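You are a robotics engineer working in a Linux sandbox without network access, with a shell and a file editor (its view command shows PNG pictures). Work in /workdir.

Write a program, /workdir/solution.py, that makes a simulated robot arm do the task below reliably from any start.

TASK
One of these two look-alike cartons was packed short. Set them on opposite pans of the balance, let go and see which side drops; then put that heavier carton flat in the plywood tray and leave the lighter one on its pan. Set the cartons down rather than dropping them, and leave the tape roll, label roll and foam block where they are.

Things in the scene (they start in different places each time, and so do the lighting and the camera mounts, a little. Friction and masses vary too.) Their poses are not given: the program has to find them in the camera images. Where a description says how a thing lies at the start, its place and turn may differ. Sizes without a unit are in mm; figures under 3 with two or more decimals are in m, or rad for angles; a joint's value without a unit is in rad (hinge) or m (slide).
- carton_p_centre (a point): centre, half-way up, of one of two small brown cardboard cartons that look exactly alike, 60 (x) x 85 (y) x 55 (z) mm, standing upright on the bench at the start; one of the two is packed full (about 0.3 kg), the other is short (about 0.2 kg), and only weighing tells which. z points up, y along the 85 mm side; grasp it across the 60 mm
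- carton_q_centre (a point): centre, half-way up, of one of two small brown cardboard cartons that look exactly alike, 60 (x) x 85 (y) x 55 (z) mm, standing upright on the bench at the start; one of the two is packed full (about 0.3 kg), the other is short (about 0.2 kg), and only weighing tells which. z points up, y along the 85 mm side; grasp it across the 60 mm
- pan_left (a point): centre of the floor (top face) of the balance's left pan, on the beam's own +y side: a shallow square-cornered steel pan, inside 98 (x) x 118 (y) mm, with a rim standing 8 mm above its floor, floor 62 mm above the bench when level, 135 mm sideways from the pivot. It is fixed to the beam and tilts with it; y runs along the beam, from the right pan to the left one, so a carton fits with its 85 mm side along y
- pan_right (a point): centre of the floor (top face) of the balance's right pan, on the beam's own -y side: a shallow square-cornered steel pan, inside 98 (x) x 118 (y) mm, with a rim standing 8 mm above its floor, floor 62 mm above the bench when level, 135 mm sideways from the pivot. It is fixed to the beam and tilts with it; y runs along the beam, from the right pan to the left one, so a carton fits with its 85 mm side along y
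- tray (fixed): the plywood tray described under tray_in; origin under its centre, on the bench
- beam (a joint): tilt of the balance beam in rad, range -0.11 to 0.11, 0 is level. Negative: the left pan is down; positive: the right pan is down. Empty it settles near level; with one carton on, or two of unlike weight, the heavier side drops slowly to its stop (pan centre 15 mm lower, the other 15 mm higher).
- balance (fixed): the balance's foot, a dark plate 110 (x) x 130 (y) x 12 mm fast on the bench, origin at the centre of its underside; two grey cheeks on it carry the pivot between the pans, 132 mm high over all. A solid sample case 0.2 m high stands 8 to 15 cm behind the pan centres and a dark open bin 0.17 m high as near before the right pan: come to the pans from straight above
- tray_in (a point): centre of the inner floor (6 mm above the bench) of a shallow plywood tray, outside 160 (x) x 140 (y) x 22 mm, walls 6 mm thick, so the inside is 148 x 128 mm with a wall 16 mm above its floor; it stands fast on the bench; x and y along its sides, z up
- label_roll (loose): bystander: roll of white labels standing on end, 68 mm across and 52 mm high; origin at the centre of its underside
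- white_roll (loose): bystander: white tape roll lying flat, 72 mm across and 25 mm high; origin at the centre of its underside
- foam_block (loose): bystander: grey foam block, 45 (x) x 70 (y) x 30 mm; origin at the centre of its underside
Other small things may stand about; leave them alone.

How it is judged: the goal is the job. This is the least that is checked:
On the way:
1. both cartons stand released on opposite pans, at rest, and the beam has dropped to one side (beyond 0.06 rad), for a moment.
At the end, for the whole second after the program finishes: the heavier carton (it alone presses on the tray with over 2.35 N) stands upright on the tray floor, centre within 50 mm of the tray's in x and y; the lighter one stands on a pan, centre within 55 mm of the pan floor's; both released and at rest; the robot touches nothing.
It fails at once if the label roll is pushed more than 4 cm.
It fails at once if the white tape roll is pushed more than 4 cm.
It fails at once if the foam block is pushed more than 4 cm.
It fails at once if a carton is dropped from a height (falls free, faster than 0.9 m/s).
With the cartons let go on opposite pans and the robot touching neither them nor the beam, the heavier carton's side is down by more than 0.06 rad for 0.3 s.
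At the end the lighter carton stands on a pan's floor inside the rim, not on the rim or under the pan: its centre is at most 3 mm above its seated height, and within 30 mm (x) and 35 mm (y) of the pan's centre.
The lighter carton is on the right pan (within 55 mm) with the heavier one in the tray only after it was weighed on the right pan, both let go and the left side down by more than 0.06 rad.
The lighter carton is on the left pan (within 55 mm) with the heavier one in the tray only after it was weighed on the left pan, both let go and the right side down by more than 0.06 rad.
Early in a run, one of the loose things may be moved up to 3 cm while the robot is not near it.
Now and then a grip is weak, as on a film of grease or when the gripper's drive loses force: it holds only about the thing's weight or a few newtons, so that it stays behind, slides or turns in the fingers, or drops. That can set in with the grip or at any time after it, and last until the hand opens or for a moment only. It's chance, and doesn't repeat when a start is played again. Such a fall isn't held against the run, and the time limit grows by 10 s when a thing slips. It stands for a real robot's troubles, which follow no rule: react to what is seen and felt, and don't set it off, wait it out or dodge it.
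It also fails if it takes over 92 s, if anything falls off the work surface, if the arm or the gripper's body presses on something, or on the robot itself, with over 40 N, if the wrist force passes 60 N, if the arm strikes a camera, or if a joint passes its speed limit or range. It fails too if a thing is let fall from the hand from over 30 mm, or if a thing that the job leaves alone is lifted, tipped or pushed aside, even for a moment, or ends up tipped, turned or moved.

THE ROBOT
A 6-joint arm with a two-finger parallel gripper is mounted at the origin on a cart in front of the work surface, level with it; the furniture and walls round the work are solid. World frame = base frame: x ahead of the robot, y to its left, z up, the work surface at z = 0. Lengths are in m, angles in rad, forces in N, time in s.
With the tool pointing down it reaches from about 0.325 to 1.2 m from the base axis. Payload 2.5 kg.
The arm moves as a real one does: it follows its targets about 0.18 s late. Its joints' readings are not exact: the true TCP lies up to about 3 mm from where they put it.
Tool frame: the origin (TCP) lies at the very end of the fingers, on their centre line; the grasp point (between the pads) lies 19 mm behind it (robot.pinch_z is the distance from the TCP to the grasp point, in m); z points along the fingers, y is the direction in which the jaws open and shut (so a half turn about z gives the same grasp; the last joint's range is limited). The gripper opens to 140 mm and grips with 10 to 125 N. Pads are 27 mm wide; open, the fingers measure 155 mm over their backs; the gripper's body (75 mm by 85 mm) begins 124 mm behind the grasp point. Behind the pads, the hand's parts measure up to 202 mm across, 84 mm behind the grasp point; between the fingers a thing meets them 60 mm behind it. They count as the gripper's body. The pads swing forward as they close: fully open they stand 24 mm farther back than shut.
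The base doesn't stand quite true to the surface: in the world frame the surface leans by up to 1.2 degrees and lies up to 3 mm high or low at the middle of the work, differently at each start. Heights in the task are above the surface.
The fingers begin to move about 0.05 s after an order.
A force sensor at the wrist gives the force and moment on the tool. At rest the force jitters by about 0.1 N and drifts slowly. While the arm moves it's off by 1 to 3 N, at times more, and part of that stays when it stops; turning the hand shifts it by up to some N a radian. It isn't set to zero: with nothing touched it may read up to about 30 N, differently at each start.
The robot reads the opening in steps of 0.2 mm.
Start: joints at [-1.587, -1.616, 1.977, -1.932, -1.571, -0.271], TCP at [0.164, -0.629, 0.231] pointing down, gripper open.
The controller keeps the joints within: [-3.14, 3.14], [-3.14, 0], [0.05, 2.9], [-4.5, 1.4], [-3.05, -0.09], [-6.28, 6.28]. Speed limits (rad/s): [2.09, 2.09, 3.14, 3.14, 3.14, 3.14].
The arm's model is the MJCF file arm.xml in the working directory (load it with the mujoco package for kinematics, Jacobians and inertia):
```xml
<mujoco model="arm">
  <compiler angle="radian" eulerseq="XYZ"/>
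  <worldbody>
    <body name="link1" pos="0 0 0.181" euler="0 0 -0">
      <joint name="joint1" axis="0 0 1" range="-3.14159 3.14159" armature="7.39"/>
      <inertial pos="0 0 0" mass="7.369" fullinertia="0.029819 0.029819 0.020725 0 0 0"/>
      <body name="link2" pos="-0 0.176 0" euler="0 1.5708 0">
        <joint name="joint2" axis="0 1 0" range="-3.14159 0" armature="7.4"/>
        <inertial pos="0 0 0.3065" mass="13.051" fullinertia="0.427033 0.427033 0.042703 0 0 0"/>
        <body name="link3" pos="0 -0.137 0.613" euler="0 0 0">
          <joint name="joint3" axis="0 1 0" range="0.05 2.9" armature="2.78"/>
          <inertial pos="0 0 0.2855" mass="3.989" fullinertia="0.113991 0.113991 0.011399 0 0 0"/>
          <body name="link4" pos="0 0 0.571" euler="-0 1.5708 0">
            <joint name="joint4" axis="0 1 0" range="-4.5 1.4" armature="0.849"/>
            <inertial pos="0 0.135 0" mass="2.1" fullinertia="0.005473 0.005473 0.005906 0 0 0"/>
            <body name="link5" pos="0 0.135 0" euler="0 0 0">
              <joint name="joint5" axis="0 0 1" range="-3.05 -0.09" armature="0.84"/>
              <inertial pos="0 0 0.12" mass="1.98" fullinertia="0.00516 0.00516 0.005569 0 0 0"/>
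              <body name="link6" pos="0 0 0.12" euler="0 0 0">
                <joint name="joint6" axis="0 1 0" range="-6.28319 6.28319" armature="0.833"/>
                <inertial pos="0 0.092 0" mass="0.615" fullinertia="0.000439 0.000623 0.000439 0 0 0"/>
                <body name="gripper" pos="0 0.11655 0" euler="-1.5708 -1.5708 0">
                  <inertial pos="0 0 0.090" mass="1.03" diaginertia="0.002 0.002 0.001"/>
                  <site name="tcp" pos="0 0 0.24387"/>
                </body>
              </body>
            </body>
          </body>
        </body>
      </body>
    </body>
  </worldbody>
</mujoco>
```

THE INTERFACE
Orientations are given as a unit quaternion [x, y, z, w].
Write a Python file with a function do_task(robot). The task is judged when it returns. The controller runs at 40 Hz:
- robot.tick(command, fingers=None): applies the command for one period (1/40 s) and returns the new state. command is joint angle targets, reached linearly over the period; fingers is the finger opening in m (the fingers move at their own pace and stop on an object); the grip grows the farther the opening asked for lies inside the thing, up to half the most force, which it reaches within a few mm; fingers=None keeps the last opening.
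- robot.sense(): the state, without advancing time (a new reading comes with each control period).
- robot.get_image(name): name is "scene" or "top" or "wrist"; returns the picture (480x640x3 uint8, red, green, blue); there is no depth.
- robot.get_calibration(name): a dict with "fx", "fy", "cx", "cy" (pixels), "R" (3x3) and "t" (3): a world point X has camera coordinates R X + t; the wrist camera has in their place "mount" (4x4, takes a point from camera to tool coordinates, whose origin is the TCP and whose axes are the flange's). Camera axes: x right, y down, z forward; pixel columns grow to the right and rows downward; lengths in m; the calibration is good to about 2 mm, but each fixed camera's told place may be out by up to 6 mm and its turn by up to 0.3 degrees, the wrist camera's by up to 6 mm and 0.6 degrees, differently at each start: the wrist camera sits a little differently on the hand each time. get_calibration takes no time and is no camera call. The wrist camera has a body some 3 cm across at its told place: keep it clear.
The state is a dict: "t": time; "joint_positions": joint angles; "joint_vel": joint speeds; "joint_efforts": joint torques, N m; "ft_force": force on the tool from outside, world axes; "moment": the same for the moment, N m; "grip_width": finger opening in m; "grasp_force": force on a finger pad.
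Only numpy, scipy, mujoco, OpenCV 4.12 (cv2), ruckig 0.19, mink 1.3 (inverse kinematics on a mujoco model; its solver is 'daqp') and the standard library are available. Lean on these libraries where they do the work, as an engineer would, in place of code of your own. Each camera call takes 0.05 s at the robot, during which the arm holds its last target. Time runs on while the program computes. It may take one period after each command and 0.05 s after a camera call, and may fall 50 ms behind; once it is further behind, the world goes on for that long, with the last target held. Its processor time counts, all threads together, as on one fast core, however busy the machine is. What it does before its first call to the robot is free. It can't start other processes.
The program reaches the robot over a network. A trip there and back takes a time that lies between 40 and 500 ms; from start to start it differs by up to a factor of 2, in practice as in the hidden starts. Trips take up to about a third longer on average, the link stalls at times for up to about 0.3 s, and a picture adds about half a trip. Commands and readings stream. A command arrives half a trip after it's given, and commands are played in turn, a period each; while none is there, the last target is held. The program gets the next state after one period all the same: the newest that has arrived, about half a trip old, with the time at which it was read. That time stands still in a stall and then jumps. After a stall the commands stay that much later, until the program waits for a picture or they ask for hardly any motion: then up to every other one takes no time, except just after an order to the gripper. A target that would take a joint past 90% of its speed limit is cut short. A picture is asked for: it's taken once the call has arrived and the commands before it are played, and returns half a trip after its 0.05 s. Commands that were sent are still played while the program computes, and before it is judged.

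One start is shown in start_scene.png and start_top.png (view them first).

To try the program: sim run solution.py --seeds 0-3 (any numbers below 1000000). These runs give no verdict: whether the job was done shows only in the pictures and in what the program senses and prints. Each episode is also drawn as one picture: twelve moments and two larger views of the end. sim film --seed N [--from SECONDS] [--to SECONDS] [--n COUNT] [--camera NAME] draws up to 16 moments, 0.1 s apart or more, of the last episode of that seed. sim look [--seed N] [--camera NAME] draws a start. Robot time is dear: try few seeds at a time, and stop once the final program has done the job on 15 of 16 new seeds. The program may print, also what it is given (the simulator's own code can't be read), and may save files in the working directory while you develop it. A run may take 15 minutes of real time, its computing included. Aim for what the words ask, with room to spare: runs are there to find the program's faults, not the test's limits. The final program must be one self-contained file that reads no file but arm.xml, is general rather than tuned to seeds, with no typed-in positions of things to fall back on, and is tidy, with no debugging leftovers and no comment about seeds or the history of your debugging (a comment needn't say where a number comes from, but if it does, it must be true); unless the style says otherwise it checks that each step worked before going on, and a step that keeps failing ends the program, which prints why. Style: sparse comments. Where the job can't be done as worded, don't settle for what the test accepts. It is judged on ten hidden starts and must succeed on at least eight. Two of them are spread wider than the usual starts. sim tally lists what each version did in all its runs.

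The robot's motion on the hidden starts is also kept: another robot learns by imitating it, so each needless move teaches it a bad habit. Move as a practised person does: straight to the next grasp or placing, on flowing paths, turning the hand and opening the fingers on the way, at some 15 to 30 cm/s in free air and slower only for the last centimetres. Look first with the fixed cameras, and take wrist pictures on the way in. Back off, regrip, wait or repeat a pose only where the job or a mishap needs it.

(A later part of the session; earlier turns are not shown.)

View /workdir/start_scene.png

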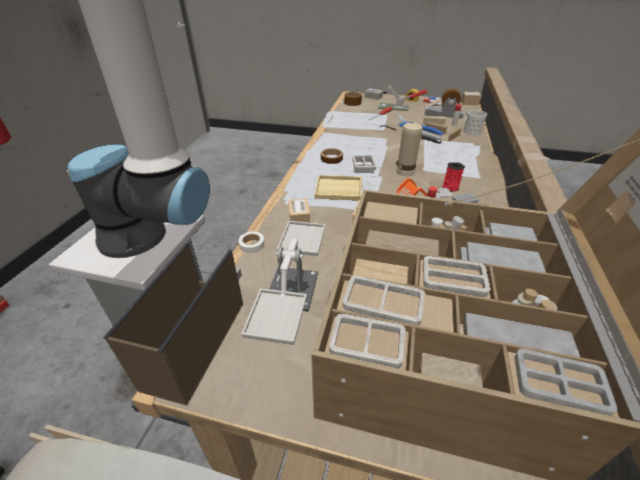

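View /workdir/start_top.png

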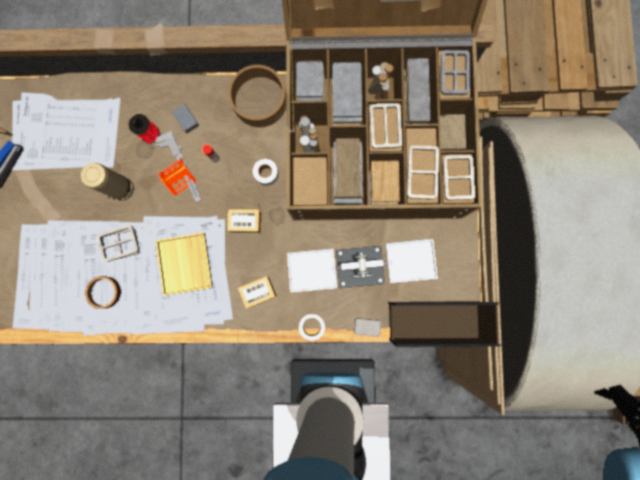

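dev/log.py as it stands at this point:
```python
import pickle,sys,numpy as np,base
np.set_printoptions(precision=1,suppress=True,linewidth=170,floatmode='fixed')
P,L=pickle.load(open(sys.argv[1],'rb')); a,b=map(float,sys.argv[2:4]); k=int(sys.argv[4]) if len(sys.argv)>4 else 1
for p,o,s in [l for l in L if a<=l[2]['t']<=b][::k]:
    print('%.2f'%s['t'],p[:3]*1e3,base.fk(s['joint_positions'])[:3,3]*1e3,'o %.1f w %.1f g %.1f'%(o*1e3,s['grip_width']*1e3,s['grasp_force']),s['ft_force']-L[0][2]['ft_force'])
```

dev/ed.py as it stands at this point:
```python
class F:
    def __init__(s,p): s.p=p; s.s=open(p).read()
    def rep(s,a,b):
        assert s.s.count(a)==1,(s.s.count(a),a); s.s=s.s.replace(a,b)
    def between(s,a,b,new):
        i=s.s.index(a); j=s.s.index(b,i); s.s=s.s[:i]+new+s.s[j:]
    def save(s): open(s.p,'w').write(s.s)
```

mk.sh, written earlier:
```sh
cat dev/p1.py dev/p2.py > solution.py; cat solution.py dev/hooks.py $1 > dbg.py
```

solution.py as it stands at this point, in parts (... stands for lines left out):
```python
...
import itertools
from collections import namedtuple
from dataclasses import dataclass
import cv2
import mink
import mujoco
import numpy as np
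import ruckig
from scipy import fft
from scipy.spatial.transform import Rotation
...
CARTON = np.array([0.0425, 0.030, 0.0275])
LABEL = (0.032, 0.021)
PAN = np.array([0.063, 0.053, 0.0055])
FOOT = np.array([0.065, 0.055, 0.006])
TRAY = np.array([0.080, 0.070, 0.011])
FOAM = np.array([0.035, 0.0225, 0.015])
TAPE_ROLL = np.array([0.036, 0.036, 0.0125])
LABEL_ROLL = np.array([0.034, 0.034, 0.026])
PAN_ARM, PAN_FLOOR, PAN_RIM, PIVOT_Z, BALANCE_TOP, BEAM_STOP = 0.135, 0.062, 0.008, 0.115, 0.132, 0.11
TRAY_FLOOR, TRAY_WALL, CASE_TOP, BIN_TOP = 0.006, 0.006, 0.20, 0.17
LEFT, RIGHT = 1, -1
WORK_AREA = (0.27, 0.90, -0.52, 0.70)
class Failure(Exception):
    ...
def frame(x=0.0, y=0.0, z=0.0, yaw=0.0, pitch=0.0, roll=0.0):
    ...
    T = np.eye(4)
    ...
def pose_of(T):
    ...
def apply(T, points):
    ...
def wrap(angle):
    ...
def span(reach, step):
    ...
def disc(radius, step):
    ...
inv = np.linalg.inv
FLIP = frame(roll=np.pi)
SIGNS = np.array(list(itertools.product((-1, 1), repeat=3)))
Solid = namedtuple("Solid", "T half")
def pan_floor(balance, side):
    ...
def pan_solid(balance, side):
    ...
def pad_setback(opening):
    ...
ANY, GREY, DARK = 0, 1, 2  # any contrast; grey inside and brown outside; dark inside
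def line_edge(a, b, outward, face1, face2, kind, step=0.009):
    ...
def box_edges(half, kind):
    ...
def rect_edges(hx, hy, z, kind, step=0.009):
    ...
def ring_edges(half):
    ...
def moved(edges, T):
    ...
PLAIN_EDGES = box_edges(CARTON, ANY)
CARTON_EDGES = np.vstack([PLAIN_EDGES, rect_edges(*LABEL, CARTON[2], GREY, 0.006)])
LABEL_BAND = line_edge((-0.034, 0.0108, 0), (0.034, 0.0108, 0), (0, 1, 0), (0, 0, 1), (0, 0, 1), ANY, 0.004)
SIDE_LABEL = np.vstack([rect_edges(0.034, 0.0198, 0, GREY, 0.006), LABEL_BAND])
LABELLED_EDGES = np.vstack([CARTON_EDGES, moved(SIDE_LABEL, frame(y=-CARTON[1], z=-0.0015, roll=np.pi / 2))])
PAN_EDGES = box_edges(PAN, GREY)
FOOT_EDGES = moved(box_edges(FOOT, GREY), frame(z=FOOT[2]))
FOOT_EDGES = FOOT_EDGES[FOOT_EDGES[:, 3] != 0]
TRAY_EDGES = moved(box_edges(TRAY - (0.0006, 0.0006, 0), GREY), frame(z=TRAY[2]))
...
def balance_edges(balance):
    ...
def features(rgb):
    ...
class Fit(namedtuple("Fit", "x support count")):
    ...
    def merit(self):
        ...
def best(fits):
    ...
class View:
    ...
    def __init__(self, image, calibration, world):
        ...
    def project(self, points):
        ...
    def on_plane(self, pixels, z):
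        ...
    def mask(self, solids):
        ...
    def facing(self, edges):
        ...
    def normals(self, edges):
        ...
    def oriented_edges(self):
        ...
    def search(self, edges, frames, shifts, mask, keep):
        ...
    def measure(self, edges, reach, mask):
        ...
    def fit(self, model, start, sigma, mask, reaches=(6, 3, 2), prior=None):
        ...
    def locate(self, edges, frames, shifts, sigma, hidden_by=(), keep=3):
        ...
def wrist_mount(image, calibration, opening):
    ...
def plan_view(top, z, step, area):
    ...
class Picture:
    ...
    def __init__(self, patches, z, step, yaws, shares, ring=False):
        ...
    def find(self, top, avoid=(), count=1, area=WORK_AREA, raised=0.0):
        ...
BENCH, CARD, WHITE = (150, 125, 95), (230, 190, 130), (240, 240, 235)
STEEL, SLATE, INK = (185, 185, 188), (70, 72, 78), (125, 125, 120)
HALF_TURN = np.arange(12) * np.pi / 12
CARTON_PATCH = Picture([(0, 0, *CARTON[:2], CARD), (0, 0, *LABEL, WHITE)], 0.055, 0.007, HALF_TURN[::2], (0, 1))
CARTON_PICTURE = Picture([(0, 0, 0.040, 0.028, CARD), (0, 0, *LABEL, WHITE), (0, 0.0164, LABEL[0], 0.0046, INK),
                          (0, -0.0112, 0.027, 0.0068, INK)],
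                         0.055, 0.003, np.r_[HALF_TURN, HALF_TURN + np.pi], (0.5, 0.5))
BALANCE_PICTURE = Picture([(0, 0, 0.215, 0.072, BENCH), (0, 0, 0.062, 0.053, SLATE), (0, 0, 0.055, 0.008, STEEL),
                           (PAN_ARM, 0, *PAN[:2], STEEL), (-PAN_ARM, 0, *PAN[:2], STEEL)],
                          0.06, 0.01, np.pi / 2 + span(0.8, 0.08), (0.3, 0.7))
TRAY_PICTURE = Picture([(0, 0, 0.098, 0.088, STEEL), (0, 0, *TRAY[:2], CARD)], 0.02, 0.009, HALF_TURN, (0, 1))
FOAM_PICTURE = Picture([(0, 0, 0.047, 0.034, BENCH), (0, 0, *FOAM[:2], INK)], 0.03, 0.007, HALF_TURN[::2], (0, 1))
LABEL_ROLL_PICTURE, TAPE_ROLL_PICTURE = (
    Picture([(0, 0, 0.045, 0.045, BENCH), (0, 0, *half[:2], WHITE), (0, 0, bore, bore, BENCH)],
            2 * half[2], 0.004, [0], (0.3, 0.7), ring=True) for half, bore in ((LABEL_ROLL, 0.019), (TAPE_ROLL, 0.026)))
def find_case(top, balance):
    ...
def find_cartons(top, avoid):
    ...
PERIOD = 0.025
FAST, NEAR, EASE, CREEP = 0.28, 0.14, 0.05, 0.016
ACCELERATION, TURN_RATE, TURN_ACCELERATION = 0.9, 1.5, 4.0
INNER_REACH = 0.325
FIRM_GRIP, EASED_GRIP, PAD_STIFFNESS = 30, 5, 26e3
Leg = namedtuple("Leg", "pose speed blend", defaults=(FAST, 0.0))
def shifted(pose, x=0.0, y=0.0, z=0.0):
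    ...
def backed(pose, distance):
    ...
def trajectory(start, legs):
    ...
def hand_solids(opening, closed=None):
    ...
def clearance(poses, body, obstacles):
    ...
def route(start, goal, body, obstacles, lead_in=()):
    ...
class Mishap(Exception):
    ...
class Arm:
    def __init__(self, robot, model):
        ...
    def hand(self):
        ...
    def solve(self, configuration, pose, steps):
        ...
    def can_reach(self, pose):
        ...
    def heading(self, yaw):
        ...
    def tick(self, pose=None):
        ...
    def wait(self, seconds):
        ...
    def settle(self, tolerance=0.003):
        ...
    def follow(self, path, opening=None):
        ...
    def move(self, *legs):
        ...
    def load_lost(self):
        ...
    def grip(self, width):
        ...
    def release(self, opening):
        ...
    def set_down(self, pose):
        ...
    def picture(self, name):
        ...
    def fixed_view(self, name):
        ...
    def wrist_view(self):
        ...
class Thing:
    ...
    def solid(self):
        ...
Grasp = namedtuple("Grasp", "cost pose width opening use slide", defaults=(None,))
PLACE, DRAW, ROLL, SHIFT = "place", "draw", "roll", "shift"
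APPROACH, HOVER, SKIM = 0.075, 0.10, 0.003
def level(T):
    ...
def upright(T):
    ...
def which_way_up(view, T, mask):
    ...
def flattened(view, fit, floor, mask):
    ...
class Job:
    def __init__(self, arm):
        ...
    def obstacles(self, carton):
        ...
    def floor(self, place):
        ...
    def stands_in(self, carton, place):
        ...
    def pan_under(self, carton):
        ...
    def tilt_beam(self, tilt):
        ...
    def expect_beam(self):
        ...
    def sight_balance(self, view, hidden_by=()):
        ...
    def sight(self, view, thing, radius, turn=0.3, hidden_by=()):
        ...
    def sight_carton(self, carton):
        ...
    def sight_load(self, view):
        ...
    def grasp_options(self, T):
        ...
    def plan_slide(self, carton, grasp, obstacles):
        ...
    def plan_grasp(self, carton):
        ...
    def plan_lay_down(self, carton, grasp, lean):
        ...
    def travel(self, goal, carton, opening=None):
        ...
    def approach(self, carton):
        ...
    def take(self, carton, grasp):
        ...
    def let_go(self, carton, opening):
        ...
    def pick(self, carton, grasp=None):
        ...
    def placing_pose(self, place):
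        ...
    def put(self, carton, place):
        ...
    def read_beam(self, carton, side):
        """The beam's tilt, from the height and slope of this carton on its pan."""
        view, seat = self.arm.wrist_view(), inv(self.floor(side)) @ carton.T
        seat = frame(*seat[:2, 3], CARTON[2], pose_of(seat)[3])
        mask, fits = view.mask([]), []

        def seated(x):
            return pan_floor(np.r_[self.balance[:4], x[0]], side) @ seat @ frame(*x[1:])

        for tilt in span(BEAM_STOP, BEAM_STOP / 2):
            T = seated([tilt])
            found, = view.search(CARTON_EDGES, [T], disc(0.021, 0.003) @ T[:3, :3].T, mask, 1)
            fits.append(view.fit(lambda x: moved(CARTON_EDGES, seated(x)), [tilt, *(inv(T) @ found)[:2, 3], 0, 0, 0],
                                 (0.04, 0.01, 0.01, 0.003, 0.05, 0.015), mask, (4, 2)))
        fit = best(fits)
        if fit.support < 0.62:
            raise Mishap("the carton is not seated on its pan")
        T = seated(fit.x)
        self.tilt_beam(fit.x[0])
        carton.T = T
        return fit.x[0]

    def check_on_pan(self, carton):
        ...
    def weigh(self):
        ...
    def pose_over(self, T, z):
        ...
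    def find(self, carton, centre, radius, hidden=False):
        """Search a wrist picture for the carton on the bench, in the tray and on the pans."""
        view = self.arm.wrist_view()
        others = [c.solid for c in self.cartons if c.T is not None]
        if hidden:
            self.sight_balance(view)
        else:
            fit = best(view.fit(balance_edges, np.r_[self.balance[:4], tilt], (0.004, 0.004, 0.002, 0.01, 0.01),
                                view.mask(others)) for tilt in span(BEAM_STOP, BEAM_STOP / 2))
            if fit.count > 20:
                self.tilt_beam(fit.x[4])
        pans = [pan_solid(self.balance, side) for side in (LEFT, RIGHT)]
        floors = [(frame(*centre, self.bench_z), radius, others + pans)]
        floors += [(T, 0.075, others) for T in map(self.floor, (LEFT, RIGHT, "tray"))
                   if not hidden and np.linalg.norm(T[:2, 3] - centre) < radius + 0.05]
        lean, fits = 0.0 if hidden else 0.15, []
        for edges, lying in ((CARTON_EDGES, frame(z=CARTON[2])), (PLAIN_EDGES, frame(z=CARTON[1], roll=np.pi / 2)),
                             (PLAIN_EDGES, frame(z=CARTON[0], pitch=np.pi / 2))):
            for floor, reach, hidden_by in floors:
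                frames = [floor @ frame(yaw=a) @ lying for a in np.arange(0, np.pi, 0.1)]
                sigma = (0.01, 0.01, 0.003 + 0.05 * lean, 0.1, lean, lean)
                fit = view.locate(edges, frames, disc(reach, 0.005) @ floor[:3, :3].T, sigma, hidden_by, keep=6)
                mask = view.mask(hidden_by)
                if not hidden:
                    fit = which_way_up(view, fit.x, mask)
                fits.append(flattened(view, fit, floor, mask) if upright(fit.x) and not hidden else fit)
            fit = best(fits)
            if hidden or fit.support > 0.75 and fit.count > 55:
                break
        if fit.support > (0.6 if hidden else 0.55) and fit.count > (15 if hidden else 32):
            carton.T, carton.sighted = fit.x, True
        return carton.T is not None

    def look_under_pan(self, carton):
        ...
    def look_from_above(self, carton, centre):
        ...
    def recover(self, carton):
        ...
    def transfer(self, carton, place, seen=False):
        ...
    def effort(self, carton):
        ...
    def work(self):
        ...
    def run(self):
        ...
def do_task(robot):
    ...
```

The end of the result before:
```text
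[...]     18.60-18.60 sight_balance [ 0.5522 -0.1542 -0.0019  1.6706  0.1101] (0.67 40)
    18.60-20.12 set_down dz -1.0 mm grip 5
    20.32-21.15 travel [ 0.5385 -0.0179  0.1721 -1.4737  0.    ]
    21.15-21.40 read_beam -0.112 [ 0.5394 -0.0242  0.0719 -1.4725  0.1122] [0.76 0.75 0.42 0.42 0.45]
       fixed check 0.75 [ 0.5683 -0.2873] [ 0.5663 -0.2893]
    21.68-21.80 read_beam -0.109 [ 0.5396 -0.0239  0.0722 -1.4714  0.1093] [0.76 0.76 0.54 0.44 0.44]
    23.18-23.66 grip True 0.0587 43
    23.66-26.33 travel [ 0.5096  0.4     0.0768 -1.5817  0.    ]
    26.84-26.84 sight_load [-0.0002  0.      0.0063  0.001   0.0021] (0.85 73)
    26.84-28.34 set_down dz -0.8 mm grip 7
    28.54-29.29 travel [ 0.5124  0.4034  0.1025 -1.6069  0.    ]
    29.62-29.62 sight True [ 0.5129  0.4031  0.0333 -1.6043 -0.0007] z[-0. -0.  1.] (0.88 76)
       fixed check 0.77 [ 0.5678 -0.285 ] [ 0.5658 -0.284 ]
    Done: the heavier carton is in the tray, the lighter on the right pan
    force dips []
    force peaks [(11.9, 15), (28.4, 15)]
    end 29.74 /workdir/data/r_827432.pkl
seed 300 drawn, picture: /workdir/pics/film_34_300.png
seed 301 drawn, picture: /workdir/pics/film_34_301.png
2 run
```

```bash
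cd /workdir; cat dev/show.py; python - <<'EOF'
import pickle
P,L=pickle.load(open('data/r_539345.pkl','rb'))
for i,p in enumerate(P): print(i,round(p[3],2),[(round(e[1],2),int(e[2])) for e in p[4]][-6:])
EOF
python dev/log.py data/r_539345.pkl 19.2 21.3 4
```

View /workdir/pics/film_34_300.png

```text
import sys
__name__='x'
exec(open('dev/t1.py').read())
from mont import mont
P,LOG=pickle.load(open(sys.argv[1],'rb')); out=[]
for im,c,w,t,fits in P:
    v=View(im,c,w); o=im.copy()
    for e,s,n in fits:
        if s>.3: draw(v,e,o,(0,200,0) if s>.65 else (255,0,0))
    cv2.putText(o,'%.1f'%t,(5,25),0,.8,(255,0,255),2); out.append(o)
a,b=(int(x) for x in sys.argv[2:4]) if len(sys.argv)>2 else (2,14)
mont(out[a:b],'pics/m.png',3)
0 0.09 [(np.float64(0.85), 121), (np.float64(0.89), 63)]
1 0.21 [(np.float64(0.74), 74)]
2 4.2 [(np.float64(0.94), 95), (np.float64(0.56), 57), (np.float64(0.55), 55), (np.float64(0.58), 50), (np.float64(0.37), 29), (np.float64(0.25), 22)]
3 9.15 [(np.float64(0.87), 75), (np.float64(0.76), 40)]
4 13.84 [(np.float64(0.92), 79), (np.float64(0.56), 48), (np.float64(0.38), 33)]
5 17.74 [(np.float64(0.83), 72), (np.float64(0.67), 40)]
6 20.46 [(np.float64(0.43), 37), (np.float64(0.47), 40), (np.float64(0.44), 38), (np.float64(0.86), 58), (np.float64(0.88), 60)]
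7 20.57 []
8 20.83 [(np.float64(0.43), 37), (np.float64(0.48), 41), (np.float64(0.81), 70), (np.float64(0.87), 58), (np.float64(0.88), 60)]
9 21.1 [(np.float64(0.44), 37), (np.float64(0.48), 41), (np.float64(0.85), 73), (np.float64(0.86), 58), (np.float64(0.88), 59)]
10 22.89 [(np.float64(0.78), 67), (np.float64(0.6), 52), (np.float64(0.55), 47)]
11 29.03 [(np.float64(0.87), 74), (np.float64(0.93), 48), (np.float64(0.93), 48), (np.float64(0.93), 48)]
12 31.68 [(np.float64(0.92), 79), (np.float64(0.62), 53), (np.float64(0.63), 54)]
13 31.78 []
19.22 [539.0 -70.6  97.5] [538.9 -70.6  96.1] o 59.8 w 59.9 g 5.0 [-0.6 -1.0  0.7]
19.32 [539.0 -70.6  97.5] [538.9 -70.7  95.4] o 80.0 w 60.8 g 0.0 [ 0.0 -0.4  0.1]
19.41 [539.0 -70.6  97.5] [539.0 -70.6  96.2] o 80.0 w 79.3 g 0.0 [-0.0 -0.6  0.4]
19.52 [539.0 -70.6  99.5] [539.0 -70.6  97.0] o 80.0 w 79.9 g 0.0 [-0.1 -0.8  0.1]
19.62 [539.0 -70.6 108.9] [538.9 -70.6  97.9] o 80.0 w 79.9 g 0.0 [-0.2 -0.3 -0.6]
19.72 [539.0 -70.6 126.2] [538.8 -70.5 101.5] o 80.0 w 79.9 g 0.0 [ 0.4 -0.1 -1.0]
19.82 [539.0 -70.6 146.5] [538.8 -70.5 110.9] o 80.0 w 79.9 g 0.0 [-0.4 -0.6 -1.8]
19.92 [539.1 -70.7 163.4] [539.1 -70.7 125.9] o 80.0 w 79.9 g 0.0 [ 0.1 -1.3 -0.4]
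20.02 [539.2 -70.9 172.1] [539.4 -71.0 143.0] o 80.0 w 79.9 g 0.0 [ 0.2 -1.3  0.3]
20.12 [539.4 -71.0 173.8] [539.6 -71.2 157.6] o 80.0 w 79.9 g 0.0 [ 0.4 -0.4  1.6]
20.22 [539.4 -71.0 173.8] [539.6 -71.1 166.6] o 80.0 w 79.9 g 0.0 [-0.6 -0.2  0.7]
20.32 [539.4 -71.0 173.8] [539.5 -70.9 170.8] o 80.0 w 79.9 g 0.0 [-0.6 -0.2  0.1]
20.64 [539.4 -71.0 173.8] [539.4 -71.0 173.7] o 80.0 w 79.9 g 0.0 [-0.2 -0.5 -0.0]
20.86 [539.4 -71.0 173.8] [539.4 -71.0 173.8] o 80.0 w 79.9 g 0.0 [-0.3 -0.7  0.1]
20.96 [539.4 -71.0 173.8] [539.4 -71.0 173.8] o 80.0 w 79.9 g 0.0 [-0.2 -0.6  0.1]
21.18 [539.4 -71.1 173.8] [539.4 -71.0 173.8] o 80.0 w 79.9 g 0.0 [-0.2 -0.7  0.2]
21.27 [539.9 -74.5 173.8] [539.4 -71.1 173.8] o 80.0 w 79.9 g 0.0 [-0.2 -0.4  0.1]
```

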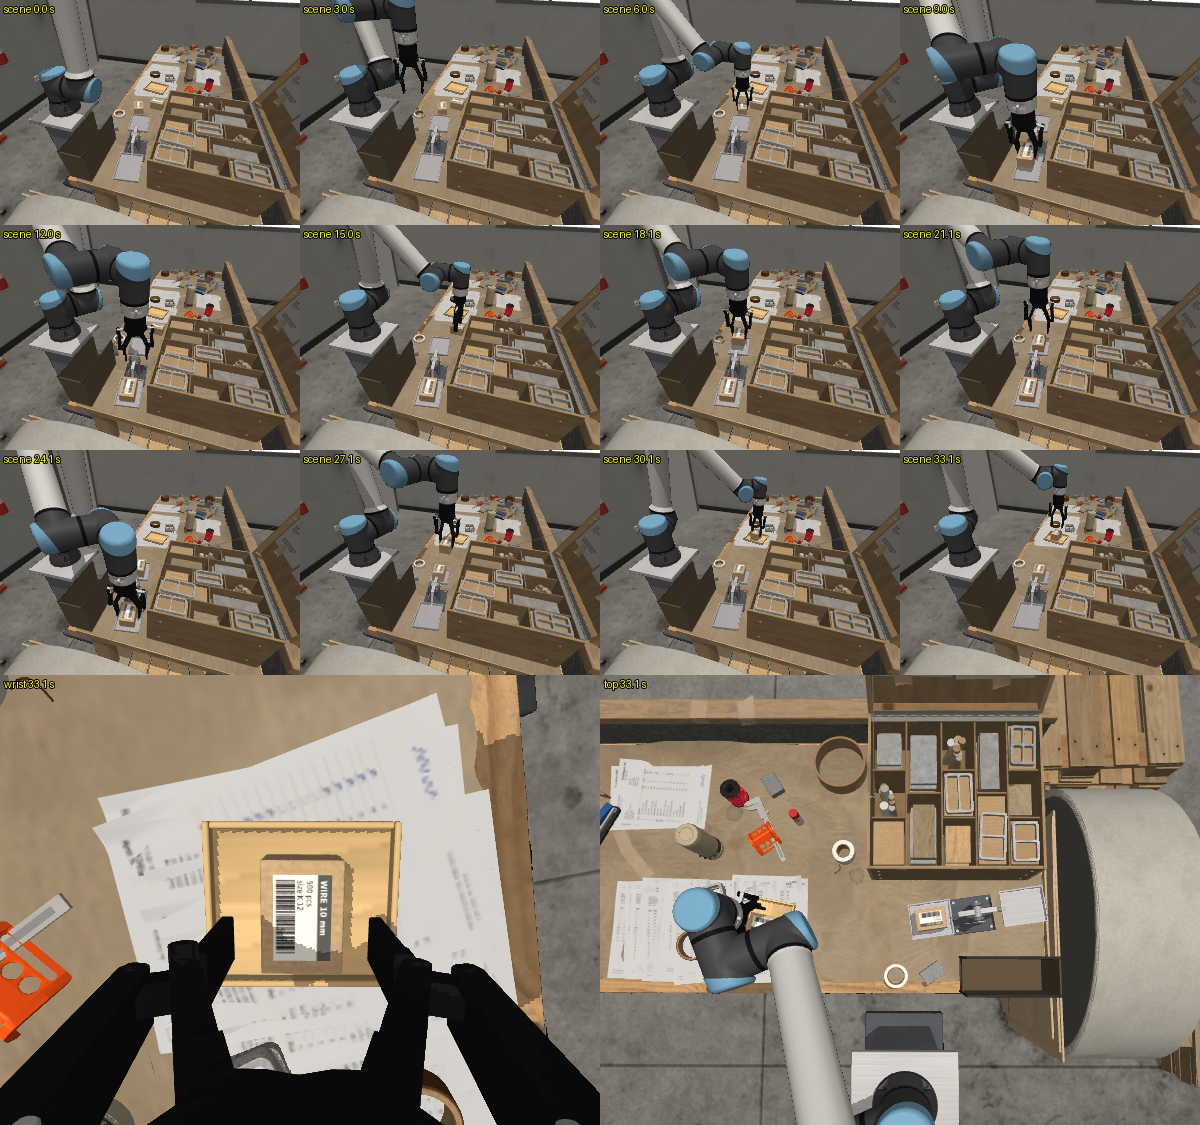

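```bash
cd /workdir/dev; python - <<'EOF'
from ed import F
f=F('p2.py')
f.rep('''        fit = best(fits)
        if fit.support < 0.62:
            raise Mishap("the carton is not seated''','''        fit = max(fits, key=lambda f: f.support)
        if fit.support < 0.62 or fit.count < 25:
            raise Mishap("the carton is not seated''')
f.save()
EOF
cd ..; sh dev/mk.sh; sim run dbg.py --seeds 302-305 > o.txt; grep -E "^seed.*(ran|stop)|peaks|Mishap|Done|Stopped|set_down|plan_grasp|False|dips|Error|line|end |read_beam|fixed" o.txt
```

```text
seed 302: ran (31.13 s, 0.18 s of it while the program computed)
  peaks (forces smoothed over 0.04 s; joint_speed as a share of its limit): {'wrist_N': 17.33, 'joint_speed': 0.55}
    9.95-11.68 set_down dz -2.7 mm grip 6
    18.98-20.46 set_down dz -0.3 mm grip 5
    21.43-22.00 read_beam -0.104 [ 0.5414  0.0122  0.0745 -1.5201  0.1027] [0.95 0.94 0.5  0.48 0.45]
       fixed check 0.74 [ 0.5547 -0.2544] [ 0.5557 -0.2564]
    22.26-22.37 read_beam -0.104 [ 0.5414  0.0121  0.0746 -1.5201  0.1031] [0.94 0.94 0.93 0.43 0.45]
    27.01-28.46 set_down dz -0.1 mm grip 8
       fixed check 0.77 [ 0.5544 -0.255 ] [ 0.5554 -0.251 ]
    Done: the heavier carton is in the tray, the lighter on the right pan
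    force dips []
    force peaks [(11.7, 14), (28.5, 20)]
    end 29.82 /workdir/data/r_935718.pkl
seed 303: ran (33.66 s, 0.28 s of it while the program computed)
  peaks (forces smoothed over 0.04 s; joint_speed as a share of its limit): {'wrist_N': 12.29, 'joint_speed': 0.41}
    0.24-0.24 plan_grasp cost 0.56 [ 0.628   0.1794  0.0188 -2.0944  0.    ] open 0.084 slide [0. 0. 0.] place
    9.73-11.23 set_down dz 1.4 mm grip 5
    11.43-11.43 plan_grasp cost 0.55 [ 0.6484  0.1802  0.0174 -1.9833  0.0002] open 0.084 slide [0. 0. 0.] place
    14.67-14.67 plan_grasp cost 0.48 [ 0.6488  0.1803  0.0163 -1.9828  0.0014] open 0.084 slide [0. 0. 0.] place
    18.45-20.05 set_down dz -2.1 mm grip 5
    21.07-21.36 read_beam 0.126 [ 0.4743  0.0942  0.1048 -1.3169 -0.1268] [0.39 0.38 0.67 0.86 0.9 ]
       fixed check 0.85 [ 0.5458 -0.1707] [ 0.5438 -0.1637]
    21.64-21.78 read_beam 0.119 [ 0.4742  0.0948  0.1035 -1.3172 -0.1191] [0.37 0.4  0.7  0.93 0.93]
    29.42-30.92 set_down dz -0.2 mm grip 6
       fixed check 0.69 [0.4746 0.0883] [0.4756 0.0893]
    Done: the heavier carton is in the tray, the lighter on the left pan
    force dips []
    force peaks []
    end 32.33 /workdir/data/r_091342.pkl
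seed 304: ran (33.19 s, 0.32 s of it while the program computed)
  peaks (forces smoothed over 0.04 s; joint_speed as a share of its limit): {'wrist_N': 9.66, 'joint_speed': 0.37}
    9.76-11.45 set_down dz -2.1 mm grip 5
    18.31-19.71 set_down dz 0.4 mm grip 4
    20.71-20.95 read_beam 0.109 [ 0.5345 -0.0301  0.1048 -1.5563 -0.1096] [0.41 0.41 0.81 0.91 0.92]
       fixed check 0.83 [ 0.5405 -0.3058] [ 0.5385 -0.2988]
    21.22-21.33 read_beam 0.106 [ 0.5345 -0.03    0.1042 -1.5584 -0.1059] [0.41 0.39 0.88 0.91 0.92]
    29.24-30.54 set_down dz 1.1 mm grip 5
       fixed check 0.78 [ 0.5336 -0.0336] [ 0.5346 -0.0356]
    Done: the heavier carton is in the tray, the lighter on the left pan
    force dips []
    force peaks []
    end 31.88 /workdir/data/r_070266.pkl
seed 305: ran (31.14 s, 0.31 s of it while the program computed)
  peaks (forces smoothed over 0.04 s; joint_speed as a share of its limit): {'wrist_N': 4.12, 'joint_speed': 0.34}
    9.85-11.75 set_down dz -5.1 mm grip 1
    15.18-15.18 sight False [0.3625 0.0675 0.0125 0.     0.    ] z[0. 0. 1.] (0.54 47)
    19.20-20.38 set_down dz 4.7 mm grip 5
    21.36-21.62 read_beam -0.092 [ 0.5549 -0.0492  0.0728  1.5474 -0.0855] [0.9  0.88 0.42 0.45 0.48]
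       fixed check 0.79 [ 0.5425 -0.3085] [ 0.5465 -0.3195]
    21.90-22.01 read_beam -0.091 [ 0.5551 -0.0489  0.0727  1.5497 -0.0826] [0.88 0.87 0.86 0.42 0.48]
    27.02-28.31 set_down dz 1.3 mm grip 5
       fixed check 0.84 [ 0.5427 -0.3114] [ 0.5467 -0.3134]
    Done: the heavier carton is in the tray, the lighter on the right pan
    force dips []
    force peaks []
    end 29.82 /workdir/data/r_765972.pkl
```

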